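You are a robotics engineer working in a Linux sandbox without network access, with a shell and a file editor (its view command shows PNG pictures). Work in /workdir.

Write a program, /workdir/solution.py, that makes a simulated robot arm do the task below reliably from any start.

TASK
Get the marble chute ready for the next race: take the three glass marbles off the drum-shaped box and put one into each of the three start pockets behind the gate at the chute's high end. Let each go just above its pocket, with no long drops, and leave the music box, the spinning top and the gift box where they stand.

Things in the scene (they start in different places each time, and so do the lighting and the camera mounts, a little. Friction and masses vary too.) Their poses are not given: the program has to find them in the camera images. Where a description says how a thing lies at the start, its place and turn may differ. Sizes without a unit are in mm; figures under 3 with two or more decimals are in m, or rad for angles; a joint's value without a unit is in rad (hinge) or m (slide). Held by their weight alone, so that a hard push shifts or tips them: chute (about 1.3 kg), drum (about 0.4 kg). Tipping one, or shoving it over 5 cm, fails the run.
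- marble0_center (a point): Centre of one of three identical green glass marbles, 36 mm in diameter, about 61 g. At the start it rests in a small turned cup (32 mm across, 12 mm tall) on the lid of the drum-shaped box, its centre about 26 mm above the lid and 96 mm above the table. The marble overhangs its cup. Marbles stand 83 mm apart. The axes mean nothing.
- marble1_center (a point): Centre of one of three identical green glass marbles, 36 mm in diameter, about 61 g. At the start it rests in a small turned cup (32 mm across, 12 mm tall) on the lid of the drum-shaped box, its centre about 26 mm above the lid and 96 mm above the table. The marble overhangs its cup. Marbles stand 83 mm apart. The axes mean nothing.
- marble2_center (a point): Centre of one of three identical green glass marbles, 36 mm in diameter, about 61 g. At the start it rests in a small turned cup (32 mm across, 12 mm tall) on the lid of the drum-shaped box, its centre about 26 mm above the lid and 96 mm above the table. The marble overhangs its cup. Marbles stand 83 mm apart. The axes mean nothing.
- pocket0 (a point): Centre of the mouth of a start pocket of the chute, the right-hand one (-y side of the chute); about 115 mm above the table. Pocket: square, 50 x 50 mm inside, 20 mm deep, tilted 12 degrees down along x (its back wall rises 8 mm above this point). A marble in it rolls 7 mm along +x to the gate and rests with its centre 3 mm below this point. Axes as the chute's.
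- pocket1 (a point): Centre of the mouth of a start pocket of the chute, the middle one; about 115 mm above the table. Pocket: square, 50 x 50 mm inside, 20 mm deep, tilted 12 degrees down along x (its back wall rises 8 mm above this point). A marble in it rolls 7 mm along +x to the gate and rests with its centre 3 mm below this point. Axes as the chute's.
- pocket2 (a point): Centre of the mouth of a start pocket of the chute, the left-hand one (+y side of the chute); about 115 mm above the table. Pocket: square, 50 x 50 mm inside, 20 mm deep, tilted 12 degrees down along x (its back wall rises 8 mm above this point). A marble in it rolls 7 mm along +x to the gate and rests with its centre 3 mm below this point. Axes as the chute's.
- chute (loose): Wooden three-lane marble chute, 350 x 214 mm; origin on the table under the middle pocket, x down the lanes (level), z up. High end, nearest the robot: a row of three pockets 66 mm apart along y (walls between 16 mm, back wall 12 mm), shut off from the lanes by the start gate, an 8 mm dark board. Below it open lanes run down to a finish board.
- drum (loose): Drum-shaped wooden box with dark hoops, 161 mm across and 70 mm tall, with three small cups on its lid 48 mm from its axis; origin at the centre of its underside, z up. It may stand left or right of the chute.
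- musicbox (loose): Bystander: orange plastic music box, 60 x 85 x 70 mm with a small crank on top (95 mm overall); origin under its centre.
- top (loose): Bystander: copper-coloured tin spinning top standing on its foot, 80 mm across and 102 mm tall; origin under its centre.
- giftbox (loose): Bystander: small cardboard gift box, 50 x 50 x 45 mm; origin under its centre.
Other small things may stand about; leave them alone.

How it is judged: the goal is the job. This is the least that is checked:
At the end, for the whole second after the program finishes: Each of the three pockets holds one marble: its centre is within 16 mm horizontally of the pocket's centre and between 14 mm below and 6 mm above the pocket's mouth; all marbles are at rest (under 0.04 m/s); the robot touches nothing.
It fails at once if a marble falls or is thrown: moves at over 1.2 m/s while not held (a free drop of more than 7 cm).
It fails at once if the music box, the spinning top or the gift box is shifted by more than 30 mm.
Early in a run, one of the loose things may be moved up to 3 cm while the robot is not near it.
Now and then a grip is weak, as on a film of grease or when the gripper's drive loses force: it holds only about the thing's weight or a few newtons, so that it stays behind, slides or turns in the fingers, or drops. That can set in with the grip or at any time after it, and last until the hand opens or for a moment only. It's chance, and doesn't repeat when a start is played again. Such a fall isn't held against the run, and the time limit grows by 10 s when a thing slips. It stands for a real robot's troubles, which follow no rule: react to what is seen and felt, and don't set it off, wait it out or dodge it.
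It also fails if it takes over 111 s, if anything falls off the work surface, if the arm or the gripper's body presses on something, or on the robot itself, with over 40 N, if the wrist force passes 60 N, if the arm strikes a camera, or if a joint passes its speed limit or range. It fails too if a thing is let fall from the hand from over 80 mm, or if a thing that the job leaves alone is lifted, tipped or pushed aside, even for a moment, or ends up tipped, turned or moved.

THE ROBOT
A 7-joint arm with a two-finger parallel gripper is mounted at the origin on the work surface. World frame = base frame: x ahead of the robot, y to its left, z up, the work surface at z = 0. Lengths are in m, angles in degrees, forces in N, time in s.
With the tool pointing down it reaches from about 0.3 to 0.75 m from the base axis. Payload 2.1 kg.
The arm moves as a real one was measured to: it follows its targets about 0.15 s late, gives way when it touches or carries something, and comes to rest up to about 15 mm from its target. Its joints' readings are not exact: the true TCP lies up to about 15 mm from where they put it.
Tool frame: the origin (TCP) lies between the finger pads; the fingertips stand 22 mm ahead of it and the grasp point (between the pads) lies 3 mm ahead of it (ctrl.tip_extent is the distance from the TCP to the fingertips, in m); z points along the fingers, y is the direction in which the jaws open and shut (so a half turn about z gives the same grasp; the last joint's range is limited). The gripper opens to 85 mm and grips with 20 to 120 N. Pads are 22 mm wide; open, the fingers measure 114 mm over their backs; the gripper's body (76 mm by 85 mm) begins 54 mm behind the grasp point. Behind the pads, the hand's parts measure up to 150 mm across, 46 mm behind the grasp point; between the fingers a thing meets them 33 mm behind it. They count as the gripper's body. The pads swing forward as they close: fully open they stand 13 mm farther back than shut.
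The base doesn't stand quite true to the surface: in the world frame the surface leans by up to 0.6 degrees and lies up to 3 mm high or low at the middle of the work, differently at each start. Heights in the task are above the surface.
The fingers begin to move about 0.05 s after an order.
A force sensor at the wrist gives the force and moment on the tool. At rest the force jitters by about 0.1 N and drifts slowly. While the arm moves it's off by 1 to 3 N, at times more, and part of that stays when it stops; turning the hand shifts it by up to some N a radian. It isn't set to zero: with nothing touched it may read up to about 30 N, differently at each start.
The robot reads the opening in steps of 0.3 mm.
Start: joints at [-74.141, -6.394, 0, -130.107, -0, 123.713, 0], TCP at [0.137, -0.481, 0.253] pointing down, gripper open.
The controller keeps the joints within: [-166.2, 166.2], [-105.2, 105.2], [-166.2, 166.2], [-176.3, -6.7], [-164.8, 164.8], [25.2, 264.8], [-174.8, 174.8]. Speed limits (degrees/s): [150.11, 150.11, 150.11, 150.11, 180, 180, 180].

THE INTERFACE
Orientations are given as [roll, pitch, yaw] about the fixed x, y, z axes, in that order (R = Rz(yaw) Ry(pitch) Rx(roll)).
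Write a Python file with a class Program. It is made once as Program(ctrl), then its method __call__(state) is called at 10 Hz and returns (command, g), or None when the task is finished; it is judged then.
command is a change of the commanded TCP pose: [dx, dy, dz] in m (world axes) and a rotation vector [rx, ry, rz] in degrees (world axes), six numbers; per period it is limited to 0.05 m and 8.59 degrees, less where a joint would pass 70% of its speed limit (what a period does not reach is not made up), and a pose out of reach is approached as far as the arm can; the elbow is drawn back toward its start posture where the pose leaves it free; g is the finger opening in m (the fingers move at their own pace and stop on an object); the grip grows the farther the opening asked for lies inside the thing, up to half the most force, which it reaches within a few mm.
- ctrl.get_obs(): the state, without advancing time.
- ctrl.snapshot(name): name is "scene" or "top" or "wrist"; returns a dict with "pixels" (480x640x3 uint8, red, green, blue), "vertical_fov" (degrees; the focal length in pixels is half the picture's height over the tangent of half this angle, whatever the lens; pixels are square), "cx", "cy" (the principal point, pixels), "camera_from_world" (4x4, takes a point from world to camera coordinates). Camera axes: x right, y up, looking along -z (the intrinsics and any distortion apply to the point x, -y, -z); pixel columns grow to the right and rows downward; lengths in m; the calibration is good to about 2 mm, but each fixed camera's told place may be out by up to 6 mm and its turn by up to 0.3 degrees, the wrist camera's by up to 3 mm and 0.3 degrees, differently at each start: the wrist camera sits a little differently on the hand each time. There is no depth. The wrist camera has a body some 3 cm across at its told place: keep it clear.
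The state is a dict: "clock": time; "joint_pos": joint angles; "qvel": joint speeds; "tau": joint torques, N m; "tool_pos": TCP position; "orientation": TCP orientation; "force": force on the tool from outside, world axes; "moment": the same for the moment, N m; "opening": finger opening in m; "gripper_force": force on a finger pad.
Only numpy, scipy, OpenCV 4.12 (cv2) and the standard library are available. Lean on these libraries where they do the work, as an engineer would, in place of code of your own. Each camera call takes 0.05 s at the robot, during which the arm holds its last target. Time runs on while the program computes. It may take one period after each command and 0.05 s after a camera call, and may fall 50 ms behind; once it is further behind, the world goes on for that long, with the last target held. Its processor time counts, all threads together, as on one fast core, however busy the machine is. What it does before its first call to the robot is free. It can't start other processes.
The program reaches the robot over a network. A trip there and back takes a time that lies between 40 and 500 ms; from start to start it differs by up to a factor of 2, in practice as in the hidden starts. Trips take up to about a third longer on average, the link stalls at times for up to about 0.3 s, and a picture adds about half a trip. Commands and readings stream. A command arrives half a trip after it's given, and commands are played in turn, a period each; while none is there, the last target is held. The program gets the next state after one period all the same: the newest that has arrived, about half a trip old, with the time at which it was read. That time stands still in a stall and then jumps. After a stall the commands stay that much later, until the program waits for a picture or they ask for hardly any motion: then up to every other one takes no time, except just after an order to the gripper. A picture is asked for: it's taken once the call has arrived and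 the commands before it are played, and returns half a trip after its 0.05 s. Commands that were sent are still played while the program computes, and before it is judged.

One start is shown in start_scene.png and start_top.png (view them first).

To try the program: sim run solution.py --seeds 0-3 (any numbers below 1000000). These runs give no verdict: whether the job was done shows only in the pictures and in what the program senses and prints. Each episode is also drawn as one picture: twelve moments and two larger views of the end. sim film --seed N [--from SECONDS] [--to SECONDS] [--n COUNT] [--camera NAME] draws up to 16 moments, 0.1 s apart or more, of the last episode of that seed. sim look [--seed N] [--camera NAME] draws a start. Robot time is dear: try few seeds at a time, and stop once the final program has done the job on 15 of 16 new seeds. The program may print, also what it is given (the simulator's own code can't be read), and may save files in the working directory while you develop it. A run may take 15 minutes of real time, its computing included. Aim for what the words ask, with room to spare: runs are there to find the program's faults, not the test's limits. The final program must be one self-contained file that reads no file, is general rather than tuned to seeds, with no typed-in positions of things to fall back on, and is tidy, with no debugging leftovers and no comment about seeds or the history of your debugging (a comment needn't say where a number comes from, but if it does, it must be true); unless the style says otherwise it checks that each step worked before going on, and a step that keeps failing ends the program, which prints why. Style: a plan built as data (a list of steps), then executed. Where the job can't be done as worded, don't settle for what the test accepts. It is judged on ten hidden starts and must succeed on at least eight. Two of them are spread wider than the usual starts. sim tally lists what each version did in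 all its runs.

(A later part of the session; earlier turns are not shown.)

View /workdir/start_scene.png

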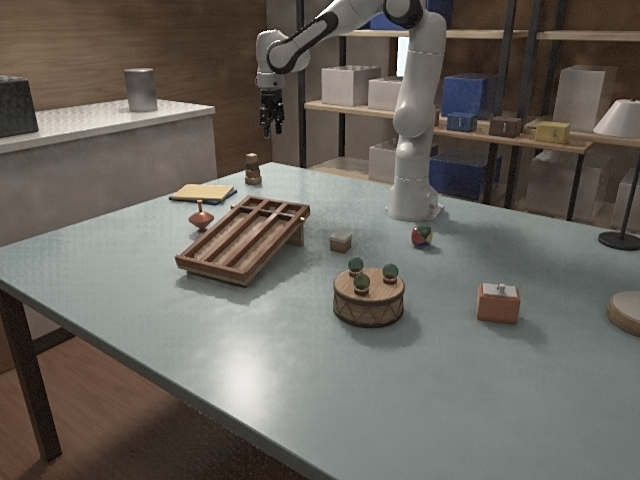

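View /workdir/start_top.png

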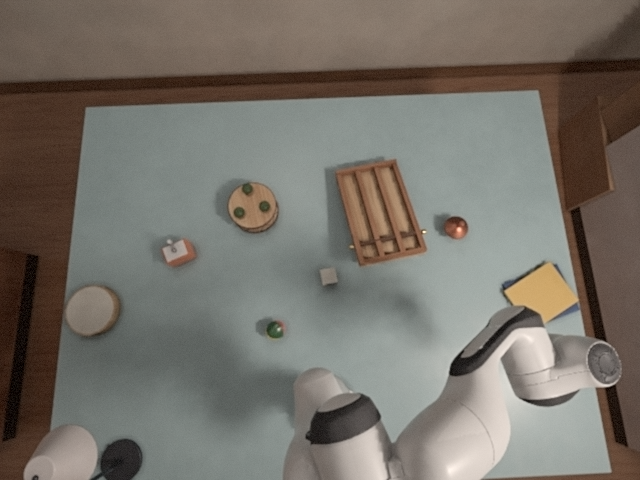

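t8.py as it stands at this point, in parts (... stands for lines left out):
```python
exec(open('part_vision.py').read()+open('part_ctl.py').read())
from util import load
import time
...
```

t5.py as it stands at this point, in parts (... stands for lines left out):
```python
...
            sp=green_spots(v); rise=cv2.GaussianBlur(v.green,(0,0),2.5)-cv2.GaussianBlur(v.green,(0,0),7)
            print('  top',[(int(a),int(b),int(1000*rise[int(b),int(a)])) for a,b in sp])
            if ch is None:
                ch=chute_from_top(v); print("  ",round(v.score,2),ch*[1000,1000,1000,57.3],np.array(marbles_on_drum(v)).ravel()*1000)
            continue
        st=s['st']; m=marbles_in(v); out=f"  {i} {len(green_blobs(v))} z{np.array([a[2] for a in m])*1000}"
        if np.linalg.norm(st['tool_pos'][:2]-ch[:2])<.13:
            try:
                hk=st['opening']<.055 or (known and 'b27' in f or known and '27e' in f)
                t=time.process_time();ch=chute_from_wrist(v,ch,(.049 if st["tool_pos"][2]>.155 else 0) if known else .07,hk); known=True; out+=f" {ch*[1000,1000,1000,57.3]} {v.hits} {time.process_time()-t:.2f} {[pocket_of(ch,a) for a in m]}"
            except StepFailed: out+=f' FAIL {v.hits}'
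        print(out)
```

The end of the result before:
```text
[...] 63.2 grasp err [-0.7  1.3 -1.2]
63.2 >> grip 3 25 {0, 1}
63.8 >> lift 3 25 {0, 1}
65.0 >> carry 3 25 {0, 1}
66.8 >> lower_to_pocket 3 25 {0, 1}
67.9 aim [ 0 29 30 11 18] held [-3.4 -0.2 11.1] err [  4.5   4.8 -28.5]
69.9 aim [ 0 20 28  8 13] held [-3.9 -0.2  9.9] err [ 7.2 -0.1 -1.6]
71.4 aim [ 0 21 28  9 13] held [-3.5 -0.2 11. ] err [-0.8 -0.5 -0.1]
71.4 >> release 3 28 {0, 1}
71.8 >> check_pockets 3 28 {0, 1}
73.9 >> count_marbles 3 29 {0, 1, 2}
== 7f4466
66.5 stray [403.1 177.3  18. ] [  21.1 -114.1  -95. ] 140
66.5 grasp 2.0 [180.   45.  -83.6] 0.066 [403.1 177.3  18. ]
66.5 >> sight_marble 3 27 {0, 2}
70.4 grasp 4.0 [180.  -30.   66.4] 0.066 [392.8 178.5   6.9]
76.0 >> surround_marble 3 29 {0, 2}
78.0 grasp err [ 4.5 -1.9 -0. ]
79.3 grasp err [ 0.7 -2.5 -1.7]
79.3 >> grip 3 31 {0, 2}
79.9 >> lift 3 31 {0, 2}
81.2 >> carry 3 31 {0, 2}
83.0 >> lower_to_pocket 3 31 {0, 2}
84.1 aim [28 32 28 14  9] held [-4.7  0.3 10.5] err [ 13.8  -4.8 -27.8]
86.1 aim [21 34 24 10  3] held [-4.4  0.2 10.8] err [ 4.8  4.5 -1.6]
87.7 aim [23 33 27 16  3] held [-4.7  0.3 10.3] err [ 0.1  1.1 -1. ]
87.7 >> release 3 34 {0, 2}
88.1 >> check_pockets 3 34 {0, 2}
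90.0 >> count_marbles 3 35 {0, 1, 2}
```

```bash
cd /workdir; python t5.py 7f4466 7c7d14| cut -c1-200; grep -n aim data/run_7f4466.log; python mont.py 7f4466 3 19 20 21 27 28 30 32 34
```

View /workdir/m.png

```text
data/run_7f4466.pkl
  top [(368, 236, 149), (349, 253, 147), (375, 261, 146), (572, 296, 35), (275, 339, 160)]
   0.73 [428.1 292.  115.  -10. ] [ 494.6 -163.2   96.   444.9  -99.1   96.   414.1 -176.9   96. ]
  1 1 z[]
  2 0 z[]
  3 0 z[] [418.8 288.8 116.3  -8.7] [39 39 22 24 20] 0.09 []
  4 3 z[ 99.6  97.5 101.7]
  5 2 z[101.2  98.8]
  6 2 z[ 99.7 101.9]
  7 3 z[ 99.5 101.9]
  8 0 z[] [417.9 290.1 116.5  -8.7] [38 36 16 33 17] 0.07 []
  9 2 z[100.  101.3]
  10 2 z[101.2 101.6]
  11 2 z[101.3 101.7]
  12 1 z[166.4] [420.  292.1 116.5  -8. ] [ 0 21 26 18  6] 0.06 [None]
  13 1 z[138.7] [419.6 292.7 116.5  -7.9] [ 0 20 25  7 10] 0.02 [None]
  14 1 z[138.9] [419.8 292.6 116.5  -8.1] [ 0 21 28  8  3] 0.02 [None]
  15 1 z[110.7] [418.3 290.2 116.7  -8.3] [26 34 29 31 10] 0.08 [2]
  16 1 z[99.6]
  17 1 z[100.6]
  18 1 z[100.8]
  19 2 z[166.1 111.7] [417.8 291.7 116.7  -8.1] [25 34 26 18 10] 0.07 [None, 2]
  20 2 z[113.6 138.3] [417.4 292.4 116.7  -7.9] [24 27 26  4  7] 0.02 [2, None]
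  21 2 z[137.9 113.2] FAIL [25 20 28  5  0]
  22 2 z[166. 111.] [415.7 292.5 116.7  -8.4] [27 17 10 24 19] 0.06 [None, 2]
  23 2 z[139.3 111.7] [415.5 293.8 116.7  -8. ] [19  0 21 13  2] 0.01 [None, 2]
  24 2 z[137.2 111.8] [415.5 293.9 116.7  -8. ] [19  0 22 17  2] 0.01 [None, 2]
  25 2 z[109.9 116.5] [418.  290.4 116.9  -8.6] [35 37 15 24 15] 0.08 [2, 0]
  top [(198, 267, 154), (241, 271, 151), (261, 278, 128), (572, 296, 34), (274, 339, 161)]
  27 4 z[  9.   98.5 104.1]
  28 1 z[18.6]
  29 1 z[19.2] FAIL [0 0 0 0 0]
  30 1 z[19.2] FAIL [0 0 0 0 0]
  31 3 z[114.3 161.8 112. ] [427.5 287.  116.9  -6.1] [28 31 28 15  8] 0.07 [0, None, 2]
  32 3 z[115.7 111.9 135.4] [427.2 287.3 116.9  -5.9] [22 34 24 10  3] 0.02 [0, 2, None]
  33 3 z[135.2 114.8 112.2] [427.3 287.2 116.9  -6. ] [22 34 27 15  3] 0.02 [None, 0, 2]
  34 3 z[110.2 111.5 116.2] [427.8 285.3 116.7  -6.6] [33 34 16 23 20] 0.08 [2, 1, 0]
data/run_7c7d14.pkl
  top [(368, 236, 149), (349, 253, 147), (375, 261, 146), (572, 296, 35), (275, 339, 160)]
   0.73 [428.1 292.  115.  -10. ] [ 494.6 -163.2   96.   444.9  -99.1   96.   414.1 -176.9   96. ]
  1 0 z[]
  2 0 z[] [418.9 288.8 116.3  -8.7] [40 39 22 23 18] 0.09 []
  3 3 z[100.2  98.2 101.8]
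  4 3 z[ 99.8  98.1 100.7]
  5 2 z[99.6]
  6 1 z[166.5] [420.  292.2 116.3  -8.3] [ 0 22 30 16  1] 0.08 [None]
  7 1 z[139.8] [419.5 292.9 116.3  -8. ] [ 0 20 25 10 14] 0.02 [None]
  8 1 z[138.4] [419.6 292.8 116.3  -7.9] [ 0 20 23 10 14] 0.02 [None]
  9 1 z[109.8] [418.7 290.3 116.6  -8.2] [27 32 25 35  4] 0.08 [2]
  10 2 z[100.3 101.2]
  11 2 z[101.3 101.8]
  12 2 z[164.4 111. ] [417.9 291.8 116.6  -8. ] [25 33 26 19  9] 0.07 [None, 2]
  13 2 z[136.  113.3] [417.2 292.2 116.6  -8.5] [29 18 20  7 20] 0.02 [None, 2]
  14 2 z[111.  109.5] [418.  290.5 116.9  -8.4] [28 39 19 22 21] 0.09 [1, 2]
  15 1 z[99.4]
  16 1 z[100.6]
  17 1 z[100.8]
  18 1 z[99.9]
  19 1 z[100.6]
  20 3 z[168.2 110.6 111.9] [415.3 292.7 116.9  -8.3] [25  4 13 26 16] 0.06 [None, 2, 1]
  21 3 z[139.7 111.1 113.5] [415.4 293.8 116.9  -8. ] [19  0 19 11  5] 0.01 [None, 2, 1]
  22 3 z[109.6 111.9 116. ] [418.  290.4 116.8  -8.5] [34 38 13 23 18] 0.08 [2, 1, 0]
25:33.3 aim [ 0 21 26 18  5] held [0.5 0.2 6.2] err [  0.7   0.8 -28.4]
26:35.1 aim [ 0 20 25  7 10] held [0.7 0.2 6.3] err [ 3.   5.5 -0.8]
27:36.3 aim [ 0 21 28  8  3] held [0.6 0.2 6.3] err [-0.3  1.2 -1. ]
40:51.6 aim [26 34 26 18  8] held [1.  0.2 6.9] err [ -1.6   0.3 -28.6]
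41:53.5 aim [24 26 24  4  9] held [1.3 0.2 7.3] err [ 3.1  3.6 -1.2]
44:57.1 aim [27 16 11 24 19] held [0.7 0.3 6.5] err [ -5.8  -0.2 -28.1]
45:59.0 aim [19  0 21 13  2] held [1.3 0.2 7.3] err [ 3.8  4.2 -2.2]
46:60.4 aim [19  0 22 17  2] held [1.3 0.2 7.3] err [ 3.   1.5 -0.2]
61:84.1 aim [28 32 28 14  9] held [-4.7  0.3 10.5] err [ 13.8  -4.8 -27.8]
62:86.1 aim [21 34 24 10  3] held [-4.4  0.2 10.8] err [ 4.8  4.5 -1.6]
63:87.7 aim [23 33 27 16  3] held [-4.7  0.3 10.3] err [ 0.1  1.1 -1. ]
```

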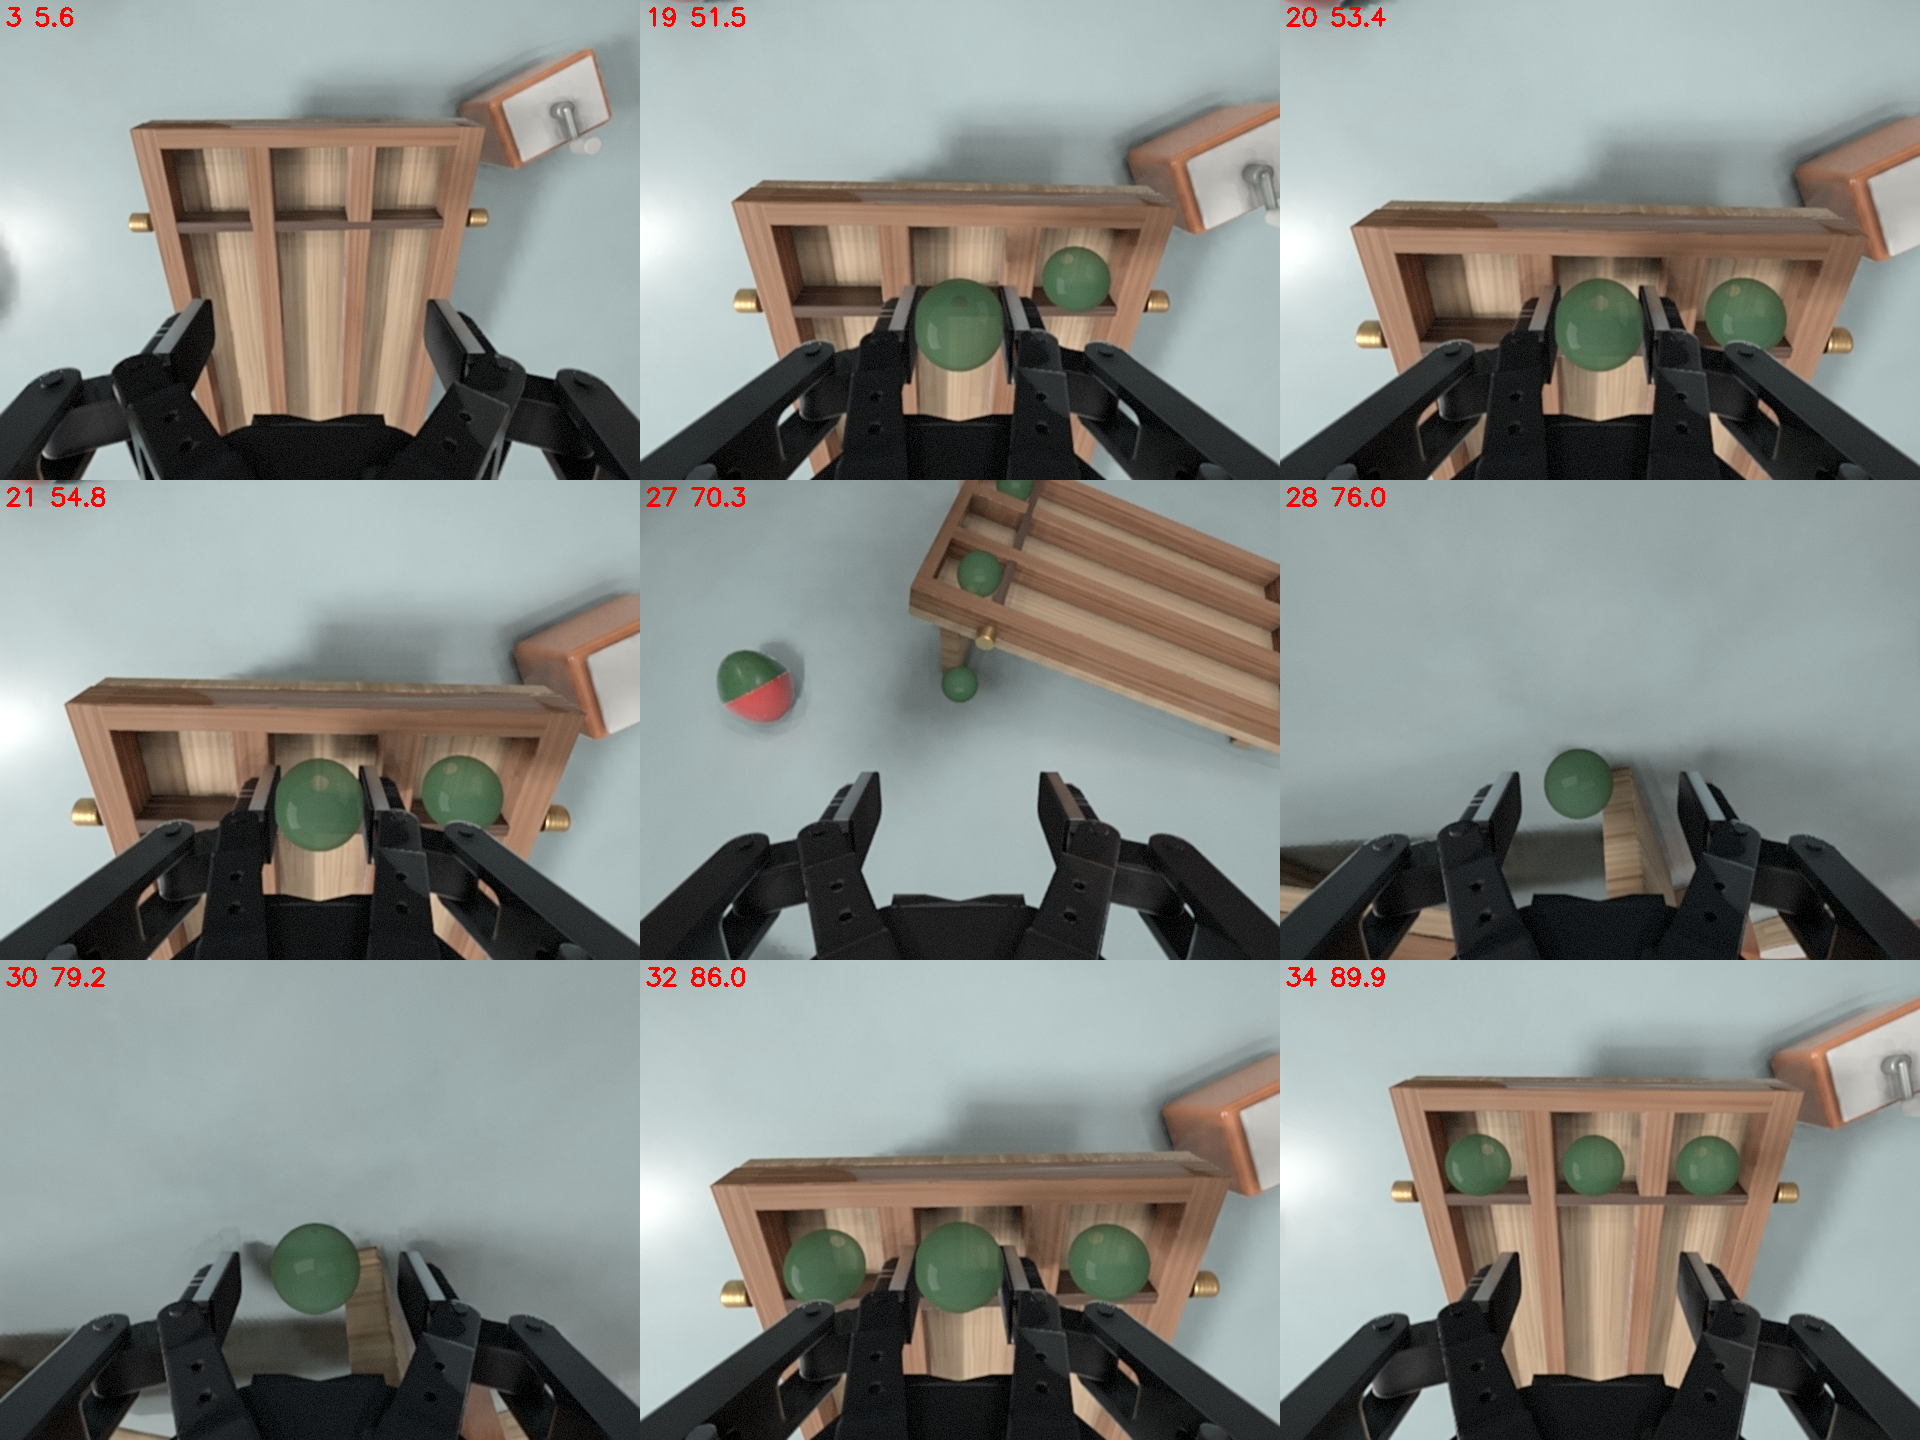

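```bash
cd /workdir; python - <<'E'
def rep(s,a,b):
    assert s.count(a)==1,(a,s.count(a)); return s.replace(a,b)
s=open('part_vision.py').read()
s=rep(s,'''    sides, inner = (max(right, left), 10) if height_known else (min(right, left), 25)
    if sides < 10 or back < 6 or gate + rim < inner or abs(pose[2] - MOUTH_Z) > 0.025:
''','''    if not height_known:
        sound = min(right, left) >= 10 and back >= 6 and gate + rim >= 25 and abs(pose[2] - MOUTH_Z) < 0.025
    elif search:
        sound = max(right, left) >= 10 and back >= 6 and gate + rim >= 10
    else:
        sound = max(right, left) >= 10 and back + gate + rim >= 18 and np.linalg.norm((pose - guess)[:2]) < 0.01
    if not sound:
''')
a=s.index('def marbles_on_drum'); b=s.index('# ---------------------------------------------------------------- the chute')
s=s[:a]+'''def cup_trio(points):
    """The three of these points that stand as the drum's cups do."""
    def misfit(trio):
        return max(abs(np.linalg.norm(a - b) - MARBLE_SPACING) for a, b in itertools.combinations(trio, 2))

    trio = min(itertools.combinations(points, 3), key=misfit, default=None)
    if trio is None or misfit(trio) > 0.015:
        raise StepFailed("the three marbles are not in the picture")
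    return list(trio)


'''+s[b:]
s=rep(s,'''def tray_outline''','''def filled_pockets(view, pose):
    """Indices of the pockets in which a wrist picture shows a marble."""
    middle = np.linspace(-0.005, 0.005, 5)
    patches = np.stack([on_tray(pose, grid(0.007 + middle, y + middle, [-0.002])) for y in POCKET_Y])
    green = np.median(sample(view.green, view.project(patches)), 1)
    view.fill = green
    return {pocket for pocket in range(3) if green[pocket] > 0.05}


def tray_outline''')
s=rep(s,'''        raise StepFailed("the fingertips are not where they belong in the wrist picture")
''','''        print("The fingertips are unclear in the wrist picture; going by the camera's told place.")
        return np.zeros(3)
''')
s=rep(s,"BUMP = 15.0 ","BUMP = 12.0 ")
s=rep(s,"FIRM_GRIP = ","EMPTY = 0.0295              # fingers closer than this hold no marble\nFIRM_GRIP = ")
open('part_vision.py','w').write(s)

s=open('part_ctl.py').read()
s=rep(s,'''def choose_grasp(marble, obstacles, yaw):
    """The roomiest way to reach a marble, preferably upright at `yaw`: (room, turn, opening)."""''','''def choose_grasp(marble, obstacles, yaw, preferred):
    """The roomiest way to reach a marble within a quarter turn of `yaw`: (room, turn, opening)."""''')
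s=rep(s,"bother = 0.002 * abs(swing) + 0.006 * abs(tilt) + 0.2 * (WIDE_OPEN - opening)","bother = 0.003 * (turn * preferred.inv()).magnitude() + 0.004 * abs(tilt) + 0.2 * (WIDE_OPEN - opening)")
s=rep(s,"        self.holding = False\n        self.camera_from_tool","        self.holding = False\n        self.free_force = None      # set while a bump is to stop the motion\n        self.camera_from_tool")
s=rep(s,'''        yield command
        if self.holding and self.state["opening"] < 2 * MARBLE_R - 0.006:
            self.holding = False
            raise MarbleLost("the marble slipped out of the fingers")
''','''        yield command
        if self.holding and self.state["opening"] < EMPTY:
            self.holding = False
            raise MarbleLost("the marble slipped out of the fingers")
        if self.free_force is not None and np.linalg.norm(self.state["force"] - self.free_force) > BUMP:
            raise StepFailed("the hand ran into something")

    @contextmanager
    def guarded(self):
        """Within this block, a bump fails the step."""
        self.free_force = np.array(self.state["force"])
        try:
            yield
        finally:
            self.free_force = None
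''')
s=rep(s,", accel=1.0, guarded=False)",", accel=1.0)")
s=rep(s,'''        free_force = np.array(self.state["force"])
        for point''','''        for point''')
s=rep(s,'''            if guarded and np.linalg.norm(self.state["force"] - free_force) > BUMP:
                raise StepFailed("the hand ran into something")
''','')
s=rep(s,"np.linalg.norm(swing) / 70","np.linalg.norm(swing) / 55")
s=rep(s,'''        if np.linalg.norm(position - self.target) > 0.015:      # part of a move was out of reach
            self.target, self.target_turn = position, turn
''','''        if np.linalg.norm(position - self.target) > 0.015 or (turn * self.target_turn.inv()).magnitude() > 0.08:
            self.target, self.target_turn = position, turn      # the controller cut a move short
''')
s=rep(s,"        self.step = None\n","        self.step = None\n        self.tries = 0              # how often the current step has failed before\n")
s=rep(s,"            step = self.step = plan[index]\n","            step = self.step = plan[index]\n            self.tries = failures[step]\n")
s=rep(s,'marbles_on_drum(self.before["top"])','cup_trio(self.before["top"].at_height(green_spots(self.before["top"]), CUP_Z))')
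s=rep(s,'''        yield from self.arm.move(on_tray(self.chute, [0.03, 0, 0]) + height * UP, turn=hand_turn(self.chute[3]))
''','''        above = on_tray(self.chute, [0.03, 0, 0]) + (height + 0.02 * self.tries) * UP
        yield from self.arm.move(above, turn=hand_turn(self.chute[3]))
''')
s=rep(s,"{pocket_of(self.chute, marble) for marble in marbles_in(view)} - {None}","filled_pockets(view, self.chute)\n        self.log('chute', self.chute * 1000, view.hits, view.fill * 100)")
a=s.index('        yield from self.arm.move(np.mean(self.marbles'); b=s.index('    def find_stray')
s=s[:a]+'''        above = np.mean(self.marbles, 0) + turn.apply([0.035, 0, -0.13 - 0.025 * self.tries])
        yield from self.arm.move(above, turn=turn)
        view, _, _ = yield from self.arm.look()
        self.cups = cup_trio(marbles_in(view))
        self.drum = np.mean(self.cups, 0)
        self.marbles = sorted(self.cups, key=lambda marble: np.linalg.norm(marble - self.chute[:3]))

'''+s[b:]
s=rep(s,'''        neighbours = [m for''','''        if seen[0][2] < 0.05 and np.linalg.norm(seen[0] - view.origin) > 0.23:
            # From afar, lying on the table places a marble better than its apparent size does.
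            seen[0] = view.at_height(view.project(seen[0]), self.chute[2] - MOUTH_Z + MARBLE_R)
        neighbours = [m for''')
s=rep(s,"def line_up(self):","def line_up(self, preferred):")
s=rep(s,"self.obstacles(), self.chute[3])","self.obstacles(), self.chute[3], preferred)")
s=rep(s,"        yield from self.line_up()\n","        yield from self.line_up(hand_turn(self.chute[3]))\n")
s=rep(s,"(yield from self.line_up())","(yield from self.line_up(self.arm.target_turn))")
s=rep(s,'''            yield from self.arm.move(nearer, speed=0.2, guarded=True)
            yield from self.see_marble()
''','''            with self.arm.guarded():
                yield from self.arm.move(nearer, speed=0.2)
                yield from self.see_marble()
''')
s=rep(s,'''        for _ in range(5):
            yield from arm.move(goal, speed=0.15, accel=0.4, guarded=True)
            position, turn = yield from self.see_marble()
            error = self.marbles[0] + offset - position - turn.apply(self.seat)
            self.log('grasp err', error * 1000)
            if np.abs(error).max() < TOLERANCE:
                return
            if np.linalg.norm(error) > 0.02:
                raise StepFailed("the marble has moved")
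            goal = arm.target + error
''','''        with arm.guarded():
            for _ in range(5):
                yield from arm.move(goal, speed=0.15, accel=0.4)
                position, turn = yield from self.see_marble()
                error = self.marbles[0] + offset - position - turn.apply(self.seat)
                self.log('grasp err', error * 1000)
                if np.abs(error).max() < TOLERANCE:
                    return
                if np.linalg.norm(error) > 0.02:
                    raise StepFailed("the marble has moved")
                goal = arm.target + error
''')
s=rep(s,'''abs(arm.state["opening"] - 2 * MARBLE_R) > 0.005:''','''not EMPTY < arm.state["opening"] < 2 * MARBLE_R + 0.003:''')
s=rep(s,'''        del self.marbles[0]
        self.clutter = self.clutter[:0]
''','''        side = to_tray(self.chute, self.marbles.pop(0))[1]
        self.clutter = self.clutter[:0]
        # The farthest empty pocket is next, so that no marble is carried over another.
        self.pocket = max({0, 1, 2} - self.filled, key=lambda pocket: abs(POCKET_Y[pocket] - side))
''')
s=rep(s,'''        self.pocket = max({0, 1, 2} - self.filled, key=lambda pocket: abs(POCKET_Y[pocket] - y))
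''','')
s=rep(s,"over the farthest empty pocket, along the pockets and not","over its pocket, along the row of pockets and not")
s=rep(s,'''        for _ in range(5):
            yield from self.arm.move(self.arm.target + error, speed=0.1, accel=0.35, guarded=True)
            error = yield from self.aim(search=0)
            if np.abs(error).max() < TOLERANCE:
                return
''','''        with self.arm.guarded():
            for _ in range(5):
                yield from self.arm.move(self.arm.target + error, speed=0.1, accel=0.35)
                error = yield from self.aim(search=0)
                if np.abs(error).max() < TOLERANCE:
                    return
''')
s=rep(s,'''        if len(self.filled) < self.step.marble:
            raise StepFailed(f"only {len(self.filled)} of the pockets hold a marble")
        yield from ()
''','''        yield from self.arm.wait(PERIOD)
        if len(self.filled) < self.step.marble:
            raise StepFailed(f"only {len(self.filled)} of the pockets hold a marble")
''')
s=rep(s,"self.carry_z - 0.025)","self.carry_z - 0.025)")
open('part_ctl.py','w').write(s)
s=open('part_vision.py').read()
s=rep(s,"from dataclasses","from contextlib import contextmanager\nfrom dataclasses")
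open('part_vision.py','w').write(s)
E
cat > build.sh <<'E'
cat part_vision.py part_ctl.py part_dev.py > dev.py
cat part_vision.py part_ctl.py | grep -vE "^\s*(self\.log\(|view\.(hits|score|fill) = )" > solution.py
E
sh build.sh
sed -i 's/np.array(marbles_on_drum(v))/np.array(cup_trio(v.at_height(sp,CUP_Z)))/; s/{\[pocket_of(ch,a) for a in m\]}/{[pocket_of(ch,a) for a in m]} {"" if hk else (filled_pockets(v,ch),v.fill*100)}/; s/if s\[.name.\]==.top.:/if s["name"]=="scene": continue\n        if s["name"]=="top":/' t5.py
python t5.py > all.txt; grep -c . all.txt; grep FAIL all.txt; python - <<'E'
import re,numpy as np
v=[float(x) for l in open('/workdir/all.txt') for m in re.findall(r'array\(\[(.*?)\]',l) for x in m.split(',')]
v=np.sort(v);print(len(v),v[v<5].max(),v[v>5].min(),v[v>5][:6])
E
cat solution.py
```

```text
542
  18 1 z[125.2] FAIL [1 0 0 6 0]
  29 1 z[19.2] FAIL [0 0 0 0 0]
  30 1 z[19.2] FAIL [0 0 0 0 0]
  24 1 z[19.9] FAIL [0 0 0 0 0]
  25 2 z[19.8] FAIL [0 0 0 0 0]
  22 3 z[112.4  16. ] FAIL [ 0 38  8 14  0]
  23 3 z[112.6  16.2] FAIL [ 0 29 13  4  0]
  24 3 z[112.5  16.1] FAIL [ 0 26 11  2  2]
231 -1.5 9.9 [ 9.9  9.9 10.  10.  10.  10. ]
"""Move three marbles from the drum into the start pockets of the marble chute.

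The top camera gives a rough layout. Every grasp and release is then aimed with the
wrist camera, relative to the fingers, so that errors in the arm's readings cancel.
The job is a list of steps (make_plan); each step checks its own result, and a failed
step sends the executor back to the step named in its `retry` field.
Lengths are in m and angles in rad unless a name or comment says otherwise.
"""
import itertools
from collections import Counter
from contextlib import contextmanager
from dataclasses import dataclass

import cv2
import numpy as np
from scipy.optimize import least_squares
from scipy.spatial.transform import Rotation

# The things
MARBLE_R = 0.018
MARBLE_SPACING = 0.083
CUP_Z = 0.096               # height of a marble's centre in its cup
DRUM_R, DRUM_Z = 0.0805, 0.070
MOUTH_Z = 0.115
SLOPE = np.radians(12)
POCKET_Y = (-0.066, 0.0, 0.066)
POCKET_HALF, POCKET_DEPTH = 0.025, 0.020
GATE = 0.008
TRAY_BACK, TRAY_END, TRAY_HALF, TRAY_DEPTH = -0.037, 0.313, 0.107, 0.030

# The hand
PAD_CORNER = (-0.0092, -0.0014)     # where a pad's near corner is seen: tool x, and z from the tip
FULL_OPEN, PAD_SWING = 0.085, 0.013

# The job
PERIOD = 0.1
WIDE_OPEN, NARROW_OPEN, SQUEEZED = 0.066, 0.050, 0.026
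EMPTY = 0.0295              # fingers closer than this hold no marble
FIRM_GRIP = 30.0            # N on a pad
GRIP_DEPTH = 0.012          # the fingertips reach this far past a held marble's centre
TIP_GAP = 0.008             # fingertips above the pocket's mouth when letting go
CARRY_HEIGHT = 0.058        # TCP above the pockets' mouths when travelling
TOLERANCE = 0.003
BUMP = 12.0                 # N of wrist force that stop an approach
MAX_TRIES = 4

UP = np.array([0.0, 0.0, 1.0])


class StepFailed(Exception):
    """A step's check did not pass; the message says why."""


class MarbleLost(StepFailed):
    """The marble is no longer between the fingers."""


def unit(v):
    return v / np.linalg.norm(v, axis=-1, keepdims=True)


def grid(*axes):
    return np.stack(np.meshgrid(*axes, indexing="ij"), -1).reshape(-1, len(axes))


# ---------------------------------------------------------------- pictures

class View:
    """A picture with its camera model and the colour measures used on it."""

    def __init__(self, shot, shift=(0.0, 0.0, 0.0)):
        pose = np.linalg.inv(shot["camera_from_world"])
        self.axes = pose[:3, :3] * [1, -1, -1]
        self.origin = pose[:3, 3] + shift
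        self.centre = np.array([shot["cx"], shot["cy"]])
        self.focal = len(shot["pixels"]) / 2 / np.tan(np.radians(shot["vertical_fov"]) / 2)
        smooth = cv2.GaussianBlur(shot["pixels"].astype(np.float32), (0, 0), 0.8)
        r, g, b = cv2.split(cv2.log(smooth + 4))
        self.brightness = cv2.cvtColor(smooth, cv2.COLOR_RGB2GRAY)
        # Colours are measured from the table's, which is the coolest large, bright area.
        colours = np.stack([g - (r + b) / 2, r - b], -1)
        bright = colours[::4, ::4][self.brightness[::4, ::4] > 60]
        table = np.median(bright[bright[:, 1] <= np.percentile(bright[:, 1], 30)], 0)
        self.green, self.warmth = cv2.split(colours - table)

    def project(self, points):
        local = (points - self.origin) @ self.axes
        return self.centre + self.focal * local[..., :2] / local[..., 2:]

    def rays(self, pixels):
        xy = (np.asarray(pixels) - self.centre) / self.focal
        return unit(np.concatenate([xy, np.ones_like(xy[..., :1])], -1) @ self.axes.T)

    def at_height(self, pixels, z):
        rays = self.rays(pixels)
        return self.origin + rays * (z - self.origin[2]) / rays[..., 2:]


def sample(image, pixels, outside=0.0):
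    """Bilinear samples of an image at an (n, m, 2) array of pixel positions."""
    return cv2.remap(image, pixels.astype(np.float32), None, cv2.INTER_LINEAR,
                     borderMode=cv2.BORDER_CONSTANT, borderValue=outside)


def find_edges(image, pixels, normals, reach):
    """Steepest rise of the image along each normal: its place and its slope per pixel."""
    offsets = np.arange(-reach - 1, reach + 1.1, 0.5)
    profile = sample(image, pixels[:, None] + offsets[:, None] * normals[:, None], np.nan)
    slope = np.nan_to_num(profile[:, 2:] - profile[:, :-2])
    rows, best = np.arange(len(slope)), slope[:, 1:-1].argmax(1) + 1
    before, peak, after = (slope[rows, best + k] for k in (-1, 0, 1))
    vertex = np.clip((after - before) / np.maximum(4 * peak - 2 * before - 2 * after, 1e-6), -1, 1)
    return pixels + (offsets[best + 1] + 0.5 * vertex)[:, None] * normals, peak


def edge(start, end, rising, count):
    """Points on a model edge, each with the edge's direction and its brighter side."""
    points = np.linspace(start, end, count)
    along = unit(np.subtract(end, start))
    return np.stack([points, np.tile(along, (count, 1)), np.tile(rising, (count, 1))], 1)


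def fit_edges(view, groups, place, params, reach):
    """Fit `params` so that the model edges, put in the world by `place`, lie on picture edges.

    `groups` holds (edges, image, least slope). Returns the parameters and, for each
    group, how many of its points ended up on an edge.
    """
    model, found, normals, owner = [], [], [], []
    for k, (edges, image, least) in enumerate(groups):
        points = edges[:, 0]
        pixels, ahead, aside = (view.project(place(params, points + 0.001 * d))
                                for d in (0, edges[:, 1], edges[:, 2]))
        normal = unit(ahead - pixels)[:, ::-1] * [1, -1]
        normal *= np.sign(np.sum(normal * (aside - pixels), 1, keepdims=True))
        hits, slope = find_edges(image, pixels, normal, reach)
        keep = slope > least
        model.append(points[keep])
        found.append(hits[keep])
        normals.append(normal[keep])
        owner.append(np.full(keep.sum(), k))
    model, found, normals, owner = map(np.concatenate, (model, found, normals, owner))
    if len(model) < 3 * len(params):
        return params, np.zeros(len(groups), int)

    def misfit(p):
        return np.sum((view.project(place(p, model)) - found) * normals, 1)

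    for loss in ("soft_l1", "cauchy"):
        params = least_squares(misfit, params, loss=loss, x_scale=0.01, max_nfev=20).x
    return params, np.bincount(owner[np.abs(misfit(params)) < 1.5], minlength=len(groups))


# ---------------------------------------------------------------- marbles

def green_blobs(view):
    """Centres and radii, in pixels, of the green patches in a wrist picture."""
    mask = ((view.green > 0.05) & (view.warmth < 0.65) & (view.brightness > 20)).astype(np.uint8)
    mask = cv2.morphologyEx(mask, cv2.MORPH_OPEN, cv2.getStructuringElement(cv2.MORPH_ELLIPSE, (7, 7)))
    contours, _ = cv2.findContours(mask, cv2.RETR_EXTERNAL, cv2.CHAIN_APPROX_SIMPLE)
    circles = (cv2.minEnclosingCircle(c) for c in contours if cv2.contourArea(c) > 400)
    return [(np.array(centre), radius) for centre, radius in circles]


def fit_marble(view, pixel, radius):
    """Centre of the marble outlined near a circle of the picture, or None if there is none."""
    def misfit(centre, rays):
        offset = centre - view.origin
        miss = np.linalg.norm(np.cross(rays, offset), axis=1) - MARBLE_R
        return miss * view.focal / np.linalg.norm(offset)

    angles = np.linspace(0, 2 * np.pi, 90, endpoint=False)
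    outward = np.c_[np.cos(angles), np.sin(angles)]
    rim = pixel + radius * outward
    centre = view.origin + view.rays(pixel) * MARBLE_R * view.focal / radius
    for reach in (max(4, 0.3 * radius), 3):
        found, slope = find_edges(-view.green, rim, outward, reach)
        # A colour edge shows up shifted toward its darker side, by more the higher the contrast.
        inner, outer = sample(view.brightness, np.stack([found - 3 * outward, found + 4 * outward]))
        found += 3.5 * ((outer - inner) / (outer + inner + 1))[:, None] * outward
        rays = view.rays(found[slope > 0.02])
        if len(rays) < 40:
            return None
        for loss in ("soft_l1", "cauchy"):
            centre = least_squares(misfit, centre, args=(rays,), loss=loss, f_scale=0.5,
                                   x_scale=0.01, max_nfev=25).x
        rim = rim - misfit(centre, view.rays(rim))[:, None] * outward
    return centre if np.sum(np.abs(misfit(centre, rays)) < 1.0) >= 40 else None


def marbles_in(view):
    """Centres of the marbles in a wrist picture; their known size gives the distance."""
    fits = (fit_marble(view, *blob) for blob in green_blobs(view))
    return [centre for centre in fits if centre is not None]


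def green_spots(view):
    """Pixels of the marble-sized green spots in a fixed camera's picture."""
    spot = cv2.GaussianBlur(view.green, (0, 0), 2.5)
    rise = spot - cv2.GaussianBlur(view.green, (0, 0), 7)
    peak = rise == cv2.dilate(rise, np.ones((11, 11), np.uint8))
    found = peak & (rise > 0.03) & (spot > 0.03) & (view.warmth < 0.55) & (view.brightness > 20)
    return np.argwhere(found)[:, ::-1].astype(float)


def cup_trio(points):
    """The three of these points that stand as the drum's cups do."""
    def misfit(trio):
        return max(abs(np.linalg.norm(a - b) - MARBLE_SPACING) for a, b in itertools.combinations(trio, 2))

    trio = min(itertools.combinations(points, 3), key=misfit, default=None)
    if trio is None or misfit(trio) > 0.015:
        raise StepFailed("the three marbles are not in the picture")
    return list(trio)


# ---------------------------------------------------------------- the chute
# A chute pose is (x, y, z, yaw) of the middle pocket's mouth. Tray coordinates run
# down the lanes, across them and out of the plane of the walls' tops.

TILT = Rotation.from_euler("y", SLOPE).as_matrix()


def on_tray(pose, points):
    """Tray coordinates to world coordinates; `pose` may be a stack of poses."""
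    x, y, z = np.moveaxis(np.asarray(points) @ TILT.T, -1, 0)
    px, py, pz, yaw = pose if np.ndim(pose) == 1 else pose.T[..., None]
    cos, sin = np.cos(yaw), np.sin(yaw)
    return np.stack([px + cos * x - sin * y, py + sin * x + cos * y, pz + z], -1)


def to_tray(pose, points):
    """World coordinates to tray coordinates."""
    return Rotation.from_euler("z", -pose[3]).apply(points - pose[:3]) @ TILT


def over_tray(pose, points, margin=0.0):
    """Whether points lie within the tray's outline, widened by `margin`."""
    x, y, _ = to_tray(pose, points).T
    return (x > TRAY_BACK - margin) & (x < TRAY_END + margin) & (np.abs(y) < TRAY_HALF + margin)


def pocket_of(pose, marble):
    """Index of the pocket that a marble lies in, or None."""
    x, y, z = to_tray(pose, marble)
    pocket = int(np.argmin(np.abs(np.subtract(POCKET_Y, y))))
    inside = max(abs(x), abs(y - POCKET_Y[pocket])) < 0.016 and abs(z) < 0.014
    return pocket if inside else None


def filled_pockets(view, pose):
    """Indices of the pockets in which a wrist picture shows a marble."""
    middle = np.linspace(-0.005, 0.005, 5)
    patches = np.stack([on_tray(pose, grid(0.007 + middle, y + middle, [-0.002])) for y in POCKET_Y])
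    green = np.median(sample(view.green, view.project(patches)), 1)
    return {pocket for pocket in range(3) if green[pocket] > 0.05}


def tray_outline(margin, length):
    """Points `margin` outside the tray's sides and ends, up to `length` down the lanes."""
    across = np.linspace(-0.09, 0.09, 12)
    parts = [grid(np.linspace(-0.02, length - 0.02, 12), [-TRAY_HALF - margin, TRAY_HALF + margin], [0]),
             grid([TRAY_BACK - margin], across, [-TRAY_DEPTH if margin > 0 else 0])]
    if length >= TRAY_END:
        parts.append(grid([TRAY_END + margin], across, [0]))
    return np.concatenate(parts)


def across_lanes(x, z, rising):
    return np.concatenate([edge((x, y - 0.017, z), (x, y + 0.017, z), (rising, 0, 0), 10)
                           for y in POCKET_Y])


SIDE_EDGES = [edge((-0.033, s * TRAY_HALF, 0), (0.07, s * TRAY_HALF, 0), (0, -s, 0), 45) for s in (-1, 1)]
BACK_EDGE = edge((TRAY_BACK, -0.1, -TRAY_DEPTH), (TRAY_BACK, 0.1, -TRAY_DEPTH), (1, 0, 0), 30)
GATE_EDGES = np.concatenate([across_lanes(POCKET_HALF, -POCKET_DEPTH, -1),
                             across_lanes(POCKET_HALF + GATE, 0, 1)])
RIM_EDGES = np.concatenate([across_lanes(-POCKET_HALF, 0, s) for s in (-1, 1)])     # floor lit or in shade
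CHUTE_POINTS = np.concatenate([
    grid(np.linspace(TRAY_BACK, TRAY_END, 36), np.linspace(-TRAY_HALF, TRAY_HALF, 22), [0, -TRAY_DEPTH]),
    grid([0.022, 0.036], [-0.123, 0.123], [-0.003, -0.017]),                                # the gate's knobs
    grid([-0.01, 0.01], np.linspace(-0.097, 0.097, 20), np.arange(-0.11, -0.03, 0.015)) @ TILT])  # the leg


def wood_map(view):
    """+1 on wood, -1 on the table, 0 on what is dark or green."""
    wood = np.clip((view.warmth - 0.22) / 0.08, -1, 1)
    return (wood * ((view.brightness > 35) & (view.green < 0.06))).astype(np.float32)


def match_outline(view, wood, poses, length):
    """The pose that best puts wood inside the tray's outline and table around it, and its score."""
    score = 0
    for margin in (-0.014, -0.004, 0.004, 0.014):
        agree = -np.sign(margin) * sample(wood, view.project(on_tray(poses, tray_outline(margin, length))))
        score = score + np.minimum(agree, 3 * agree).mean(1) / 4
    return poses[score.argmax()], score.max()


def chute_from_top(view):
    """Rough chute pose from the top picture."""
    wood = wood_map(view)
    places = grid(np.arange(0.35, 0.86, 0.02), np.arange(-0.5, 0.51, 0.02), [0.08])
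    density = sample(cv2.blur(wood, (71, 71)), view.project(places)[None])[0]
    middle = places[density.argmax()]
    shifts = np.arange(-0.06, 0.061, 0.015)
    poses = grid(middle[0] + shifts, middle[1] + shifts, [MOUTH_Z], np.radians(np.arange(-80, 81, 5)))
    poses[:, :2] -= (TRAY_BACK + TRAY_END) / 2 * np.c_[np.cos(poses[:, 3]), np.sin(poses[:, 3])]
    pose, _ = match_outline(view, wood, poses, TRAY_END)
    shifts = np.arange(-0.012, 0.0121, 0.003)
    poses = pose + grid(shifts, shifts, [0], np.radians(np.arange(-4, 4.1, 1)))
    pose, score = match_outline(view, wood, poses, TRAY_END)
    if score < 0.1:
        raise StepFailed("the chute is not in the top picture")
    return pose


def fit_chute(view, start, height_known):
    """Chute pose fitted to the picture's edges from a nearby pose, and the hits on each edge."""
    free = np.eye(4)[[0, 1, 3] if height_known else [0, 1, 2, 3]]

    def place(change, points):
        return on_tray(start + change @ free, points)

    change = np.zeros(len(free))
    inner = [(GATE_EDGES, view.brightness, 6.0), (RIM_EDGES, view.brightness, 5.0)]
< truncated lines 337-534 >
            yield from self.send(np.r_[shift, part * swing])

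    def rise(self, height):
        """Back out along the fingers until the TCP is at least this high."""
        if self.target[2] < height - 0.005:
            back = self.target_turn.apply([0, 0, -1])
            yield from self.move(self.target + back * (height - self.target[2]) / back[2], speed=0.25)

    def look(self):
        """Come to rest; returns a wrist picture and the TCP's position and turn in it."""
        yield from self.wait(0.5)
        shot = self.ctrl.snapshot("wrist")
        pose = np.linalg.inv(shot["camera_from_world"]) @ self.camera_from_tool
        position, turn = pose[:3, 3], Rotation.from_matrix(pose[:3, :3])
        yield from self.wait(PERIOD)
        if np.linalg.norm(position - self.target) > 0.015 or (turn * self.target_turn.inv()).magnitude() > 0.08:
            self.target, self.target_turn = position, turn      # the controller cut a move short
        return View(shot, turn.apply(self.camera_error)), position, turn


# ---------------------------------------------------------------- the plan

@dataclass(frozen=True)
class Step:
    action: str             # the method of Program that does the step and checks it
    marble: int = 0         # which of the three deliveries it is part of, from 1; 0 for none
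    retry: str = ""         # the step to go on from if it fails; by default itself
    if_lost: str = ""       # the step to go on from if the marble slips out


def make_plan():
    plan = [Step("survey_table"), Step("calibrate_wrist_camera"), Step("survey_chute"), Step("survey_drum")]
    for n in (1, 2, 3):
        plan += [Step("choose_marble", n),
                 Step("sight_marble", n, retry="choose_marble"),
                 Step("surround_marble", n, retry="choose_marble"),
                 Step("grip", n, retry="surround_marble"),
                 Step("lift", n, retry="choose_marble", if_lost="choose_marble"),
                 Step("carry", n, if_lost="check_pockets"),
                 Step("lower_to_pocket", n, retry="carry", if_lost="check_pockets"),
                 Step("release", n),
                 Step("check_pockets", n),
                 Step("count_marbles", n, retry="choose_marble")]
    return plan


class Program:
    def __init__(self, ctrl):
        self.ctrl = ctrl
        self.arm = Arm(ctrl)
        self.home = self.arm.pose()
        self.before = {}            # the fixed cameras' pictures from before anything was touched
        self.chute = None           # (x, y, z, yaw)
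        self.drum = None            # centre of the triangle of marbles in their cups
        self.cups = []
        self.marbles = []           # where the marbles still to fetch are thought to be, next one first
        self.clutter = np.zeros((0, 3))     # points of other things around a dropped marble
        self.filled = set()
        self.grasp_opening = WIDE_OPEN
        self.pocket = None
        self.step = None
        self.tries = 0              # how often the current step has failed before
        self.run = self.execute(make_plan())

    def __call__(self, state):
        self.arm.state = state
        command = next(self.run, None)
        return None if command is None else (command, self.arm.opening)

    def execute(self, plan):
        place = {(step.action, step.marble): index for index, step in enumerate(plan)}
        failures = Counter()
        index = 0
        while index < len(plan):
            step = self.step = plan[index]
            self.tries = failures[step]
            try:
                yield from getattr(self, step.action)()
                index += 1
            except StepFailed as why:
                failures[step] += 1
                print(f"{self.arm.state['clock']:.1f} s: {step.action} failed: {why}")
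                if failures[step] == MAX_TRIES:
                    print(f"Giving up: {step.action} keeps failing. Pockets filled: {sorted(self.filled)}")
                    return
                after = step.if_lost if isinstance(why, MarbleLost) else step.retry
                index = place[after or step.action, step.marble]
        print(f"{self.arm.state['clock']:.1f} s: each pocket holds a marble")

    @property
    def carry_z(self):
        return self.chute[2] + CARRY_HEIGHT

    @property
    def seat(self):
        """Where a held marble's centre belongs, in tool coordinates."""
        return np.array([0, 0, self.arm.tip(2 * MARBLE_R) - GRIP_DEPTH])

    # Finding things

    def survey_table(self):
        yield from self.arm.wait(PERIOD)
        self.before = {name: View(self.ctrl.snapshot(name)) for name in ("top", "scene")}
        self.marbles = cup_trio(self.before["top"].at_height(green_spots(self.before["top"]), CUP_Z))
        self.chute = chute_from_top(self.before["top"])

    def calibrate_wrist_camera(self):
        yield from self.arm.wait(PERIOD)
        shot = self.ctrl.snapshot("wrist")
        position, turn = self.arm.pose()
        pose = np.vstack([np.c_[turn.as_matrix(), position], [0, 0, 0, 1]])
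        self.arm.camera_from_tool = shot["camera_from_world"] @ pose
        opening = self.arm.state["opening"]
        self.arm.camera_error = wrist_camera_error(View(shot), position, turn, opening, self.arm.tip(opening))

    def view_chute(self, height, search):
        """Measure the chute from above its middle pocket and note which pockets are filled."""
        above = on_tray(self.chute, [0.03, 0, 0]) + (height + 0.02 * self.tries) * UP
        yield from self.arm.move(above, turn=hand_turn(self.chute[3]))
        view, _, _ = yield from self.arm.look()
        self.chute = chute_from_wrist(view, self.chute, search, height_known=False)
        self.filled = filled_pockets(view, self.chute)

    def survey_chute(self):
        yield from self.view_chute(0.12, search=0.07)

    def survey_drum(self):
        turn = hand_turn(self.chute[3])
        above = np.mean(self.marbles, 0) + turn.apply([0.035, 0, -0.13 - 0.025 * self.tries])
        yield from self.arm.move(above, turn=turn)
        view, _, _ = yield from self.arm.look()
        self.cups = cup_trio(marbles_in(view))
        self.drum = np.mean(self.cups, 0)
        self.marbles = sorted(self.cups, key=lambda marble: np.linalg.norm(marble - self.chute[:3]))

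    def find_stray(self):
        """Look for a dropped marble with the fixed cameras, the arm out of their way."""
        yield from self.arm.move(self.home[0], turn=self.home[1])
        yield from self.arm.wait(0.2)
        top = View(self.ctrl.snapshot("top"))
        shift = np.r_[(self.chute - chute_from_top(top))[:2], 0]    # from the cameras' frame to the arm's
        top.origin += shift
        marble = stray_in(top, self.before["top"], self.chute, self.drum)
        if marble is None:
            marble = stray_in(View(self.ctrl.snapshot("scene"), shift), self.before["scene"], self.chute, self.drum)
        if marble is None:
            raise StepFailed("the dropped marble is nowhere in sight")
        self.marbles = [marble]
        self.clutter = clutter_near(top, marble, self.chute, self.drum)

    def obstacles(self):
        """Points on the things that stand around the next marble."""
        angles = np.linspace(0, 2 * np.pi, 48, endpoint=False)
        ring = np.c_[np.cos(angles), np.sin(angles), 0 * angles]
        lid = self.drum - (CUP_Z - DRUM_Z) * UP
        return np.concatenate([on_tray(self.chute, CHUTE_POINTS), self.clutter,
                               *(lid + DRUM_R * ring - drop * UP for drop in (0, 0.02, 0.04, 0.06)),
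                               *(cup + 0.016 * ring[::4] - 0.014 * UP for cup in self.cups),
                               *(marble + MARBLE_R * ring[::4] + rise * UP
                                 for marble in self.marbles[1:] for rise in (0, 0.012))])

    # Picking a marble

    def choose_marble(self):
        if self.arm.opening == SQUEEZED:
            self.arm.opening = NARROW_OPEN
        yield from self.arm.rise(self.carry_z)
        if not self.marbles:
            yield from self.find_stray()

    def see_marble(self):
        """Measure the next marble afresh; returns the TCP's position and turn at that moment."""
        view, position, turn = yield from self.arm.look()
        expected, *others = self.marbles
        seen = sorted((marble for marble in marbles_in(view) if pocket_of(self.chute, marble) is None),
                      key=lambda marble: np.linalg.norm(marble - expected))
        if not seen or np.linalg.norm(seen[0] - expected) > 0.07:
            self.marbles = others
            raise StepFailed("the marble is not where it was expected")
        if seen[0][2] < 0.05 and np.linalg.norm(seen[0] - view.origin) > 0.23:
            # From afar, lying on the table places a marble better than its apparent size does.
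            seen[0] = view.at_height(view.project(seen[0]), self.chute[2] - MOUTH_Z + MARBLE_R)
        neighbours = [m for m in seen[1:] if on_drum(self.drum, m) and abs(m[2] - self.drum[2]) < 0.015]
        self.marbles = seen[:1]
        for marble in others + neighbours:
            if all(np.linalg.norm(marble - known) > 0.03 for known in self.marbles):
                self.marbles.append(marble)
        return position, turn

    def line_up(self, preferred):
        """Choose a grasp and go to where its approach begins; returns the room that it leaves."""
        marble = self.marbles[0]
        room, turn, self.grasp_opening = choose_grasp(marble, self.obstacles(), self.chute[3], preferred)
        self.arm.opening = self.grasp_opening
        back = turn.apply([0, 0, -1])
        start = marble + back * max(self.carry_z - marble[2], 0.075) / back[2]
        if np.linalg.norm(start - self.arm.target) > 0.015 or (turn * self.arm.target_turn.inv()).magnitude() > 0.1:
            yield from self.arm.move(start, turn=turn)
        return room

    def sight_marble(self):
        yield from self.line_up(hand_turn(self.chute[3]))
        yield from self.see_marble()
        if (yield from self.line_up(self.arm.target_turn)) <= 0:
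            raise StepFailed("the marble lies where the hand cannot get at it")
        if np.linalg.norm(self.marbles[0] - self.arm.target) > 0.11:      # too far to go in one move
            nearer = self.marbles[0] - self.arm.target_turn.apply([0, 0, 0.055])
            with self.arm.guarded():
                yield from self.arm.move(nearer, speed=0.2)
                yield from self.see_marble()

    def surround_marble(self):
        arm = self.arm
        arm.opening = self.grasp_opening
        yield from arm.wait(2, until=lambda: arm.state["opening"] > self.grasp_opening - 0.004)
        # Tilted fingers stay a little high, to keep their lower corners off the table.
        offset = min(0.003, 0.008 * abs(arm.target_turn.apply([1, 0, 0])[2])) * UP
        goal = self.marbles[0] + offset - arm.target_turn.apply(self.seat)
        with arm.guarded():
            for _ in range(5):
                yield from arm.move(goal, speed=0.15, accel=0.4)
                position, turn = yield from self.see_marble()
                error = self.marbles[0] + offset - position - turn.apply(self.seat)
                if np.abs(error).max() < TOLERANCE:
                    return
                if np.linalg.norm(error) > 0.02:
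                    raise StepFailed("the marble has moved")
                goal = arm.target + error
        raise StepFailed("the fingers do not come to rest around the marble")

    def grip(self):
        arm = self.arm
        arm.opening = SQUEEZED
        yield from arm.wait(2, until=lambda: arm.state["opening"] < 2 * MARBLE_R + 0.002)
        firm = yield from arm.wait(0.6, until=lambda: arm.state["gripper_force"] > FIRM_GRIP)
        if not firm or not EMPTY < arm.state["opening"] < 2 * MARBLE_R + 0.003:
            raise StepFailed(f"no firm grip ({arm.state['gripper_force']:.0f} N at "
                             f"{1000 * arm.state['opening']:.0f} mm)")
        arm.holding = True

    def lift(self):
        yield from self.arm.rise(self.carry_z)
        # A marble that stays behind shows in the readings only once they show the hand raised.
        yield from self.arm.wait(1.5, until=lambda: self.arm.pose()[0][2] > self.carry_z - 0.025)
        side = to_tray(self.chute, self.marbles.pop(0))[1]
        self.clutter = self.clutter[:0]
        # The farthest empty pocket is next, so that no marble is carried over another.
        self.pocket = max({0, 1, 2} - self.filled, key=lambda pocket: abs(POCKET_Y[pocket] - side))

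    # Placing it

    def carry(self):
        """Bring the marble over its pocket, along the row of pockets and not across the lanes."""
        yield from self.arm.rise(self.carry_z)
        x, y, _ = to_tray(self.chute, self.arm.target)
        stops = [np.sign(y) * (TRAY_HALF + 0.03)] if x > 0 and abs(y) > TRAY_HALF + 0.03 else []
        route = on_tray(self.chute, grid([0], stops + [POCKET_Y[self.pocket]], [0])) + CARRY_HEIGHT * UP
        yield from self.arm.move(*route, turn=hand_turn(self.chute[3]), speed=0.25)

    def aim(self, search):
        """The move that puts the held marble just above the middle of its pocket."""
        view, position, turn = yield from self.arm.look()
        self.chute = chute_from_wrist(view, self.chute, search, height_known=True)
        seat = position + turn.apply(self.seat)
        held = next((marble for marble in marbles_in(view) if np.linalg.norm(marble - seat) < 0.015), seat)
        mouth = on_tray(self.chute, [0, POCKET_Y[self.pocket], 0])
        error = np.r_[(mouth - held)[:2], mouth[2] + TIP_GAP + GRIP_DEPTH - seat[2]]
        return error

    def lower_to_pocket(self):
        error = yield from self.aim(search=0.049)
        if np.linalg.norm(error[:2]) > 0.01:
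            yield from self.arm.move(self.arm.target + error * [1, 1, 0])
            error = error * UP
        with self.arm.guarded():
            for _ in range(5):
                yield from self.arm.move(self.arm.target + error, speed=0.1, accel=0.35)
                error = yield from self.aim(search=0)
                if np.abs(error).max() < TOLERANCE:
                    return
        raise StepFailed("the marble does not come to rest above the pocket")

    def release(self):
        self.arm.holding = False
        self.arm.opening = NARROW_OPEN
        if not (yield from self.arm.wait(2, until=lambda: self.arm.state["opening"] > NARROW_OPEN - 0.005)):
            raise StepFailed("the fingers do not open")

    def check_pockets(self):
        yield from self.arm.rise(self.carry_z - 0.01)
        self.arm.opening = WIDE_OPEN
        yield from self.view_chute(0.09, search=0.035)

    def count_marbles(self):
        yield from self.arm.wait(PERIOD)
        if len(self.filled) < self.step.marble:
            raise StepFailed(f"only {len(self.filled)} of the pockets hold a marble")
```

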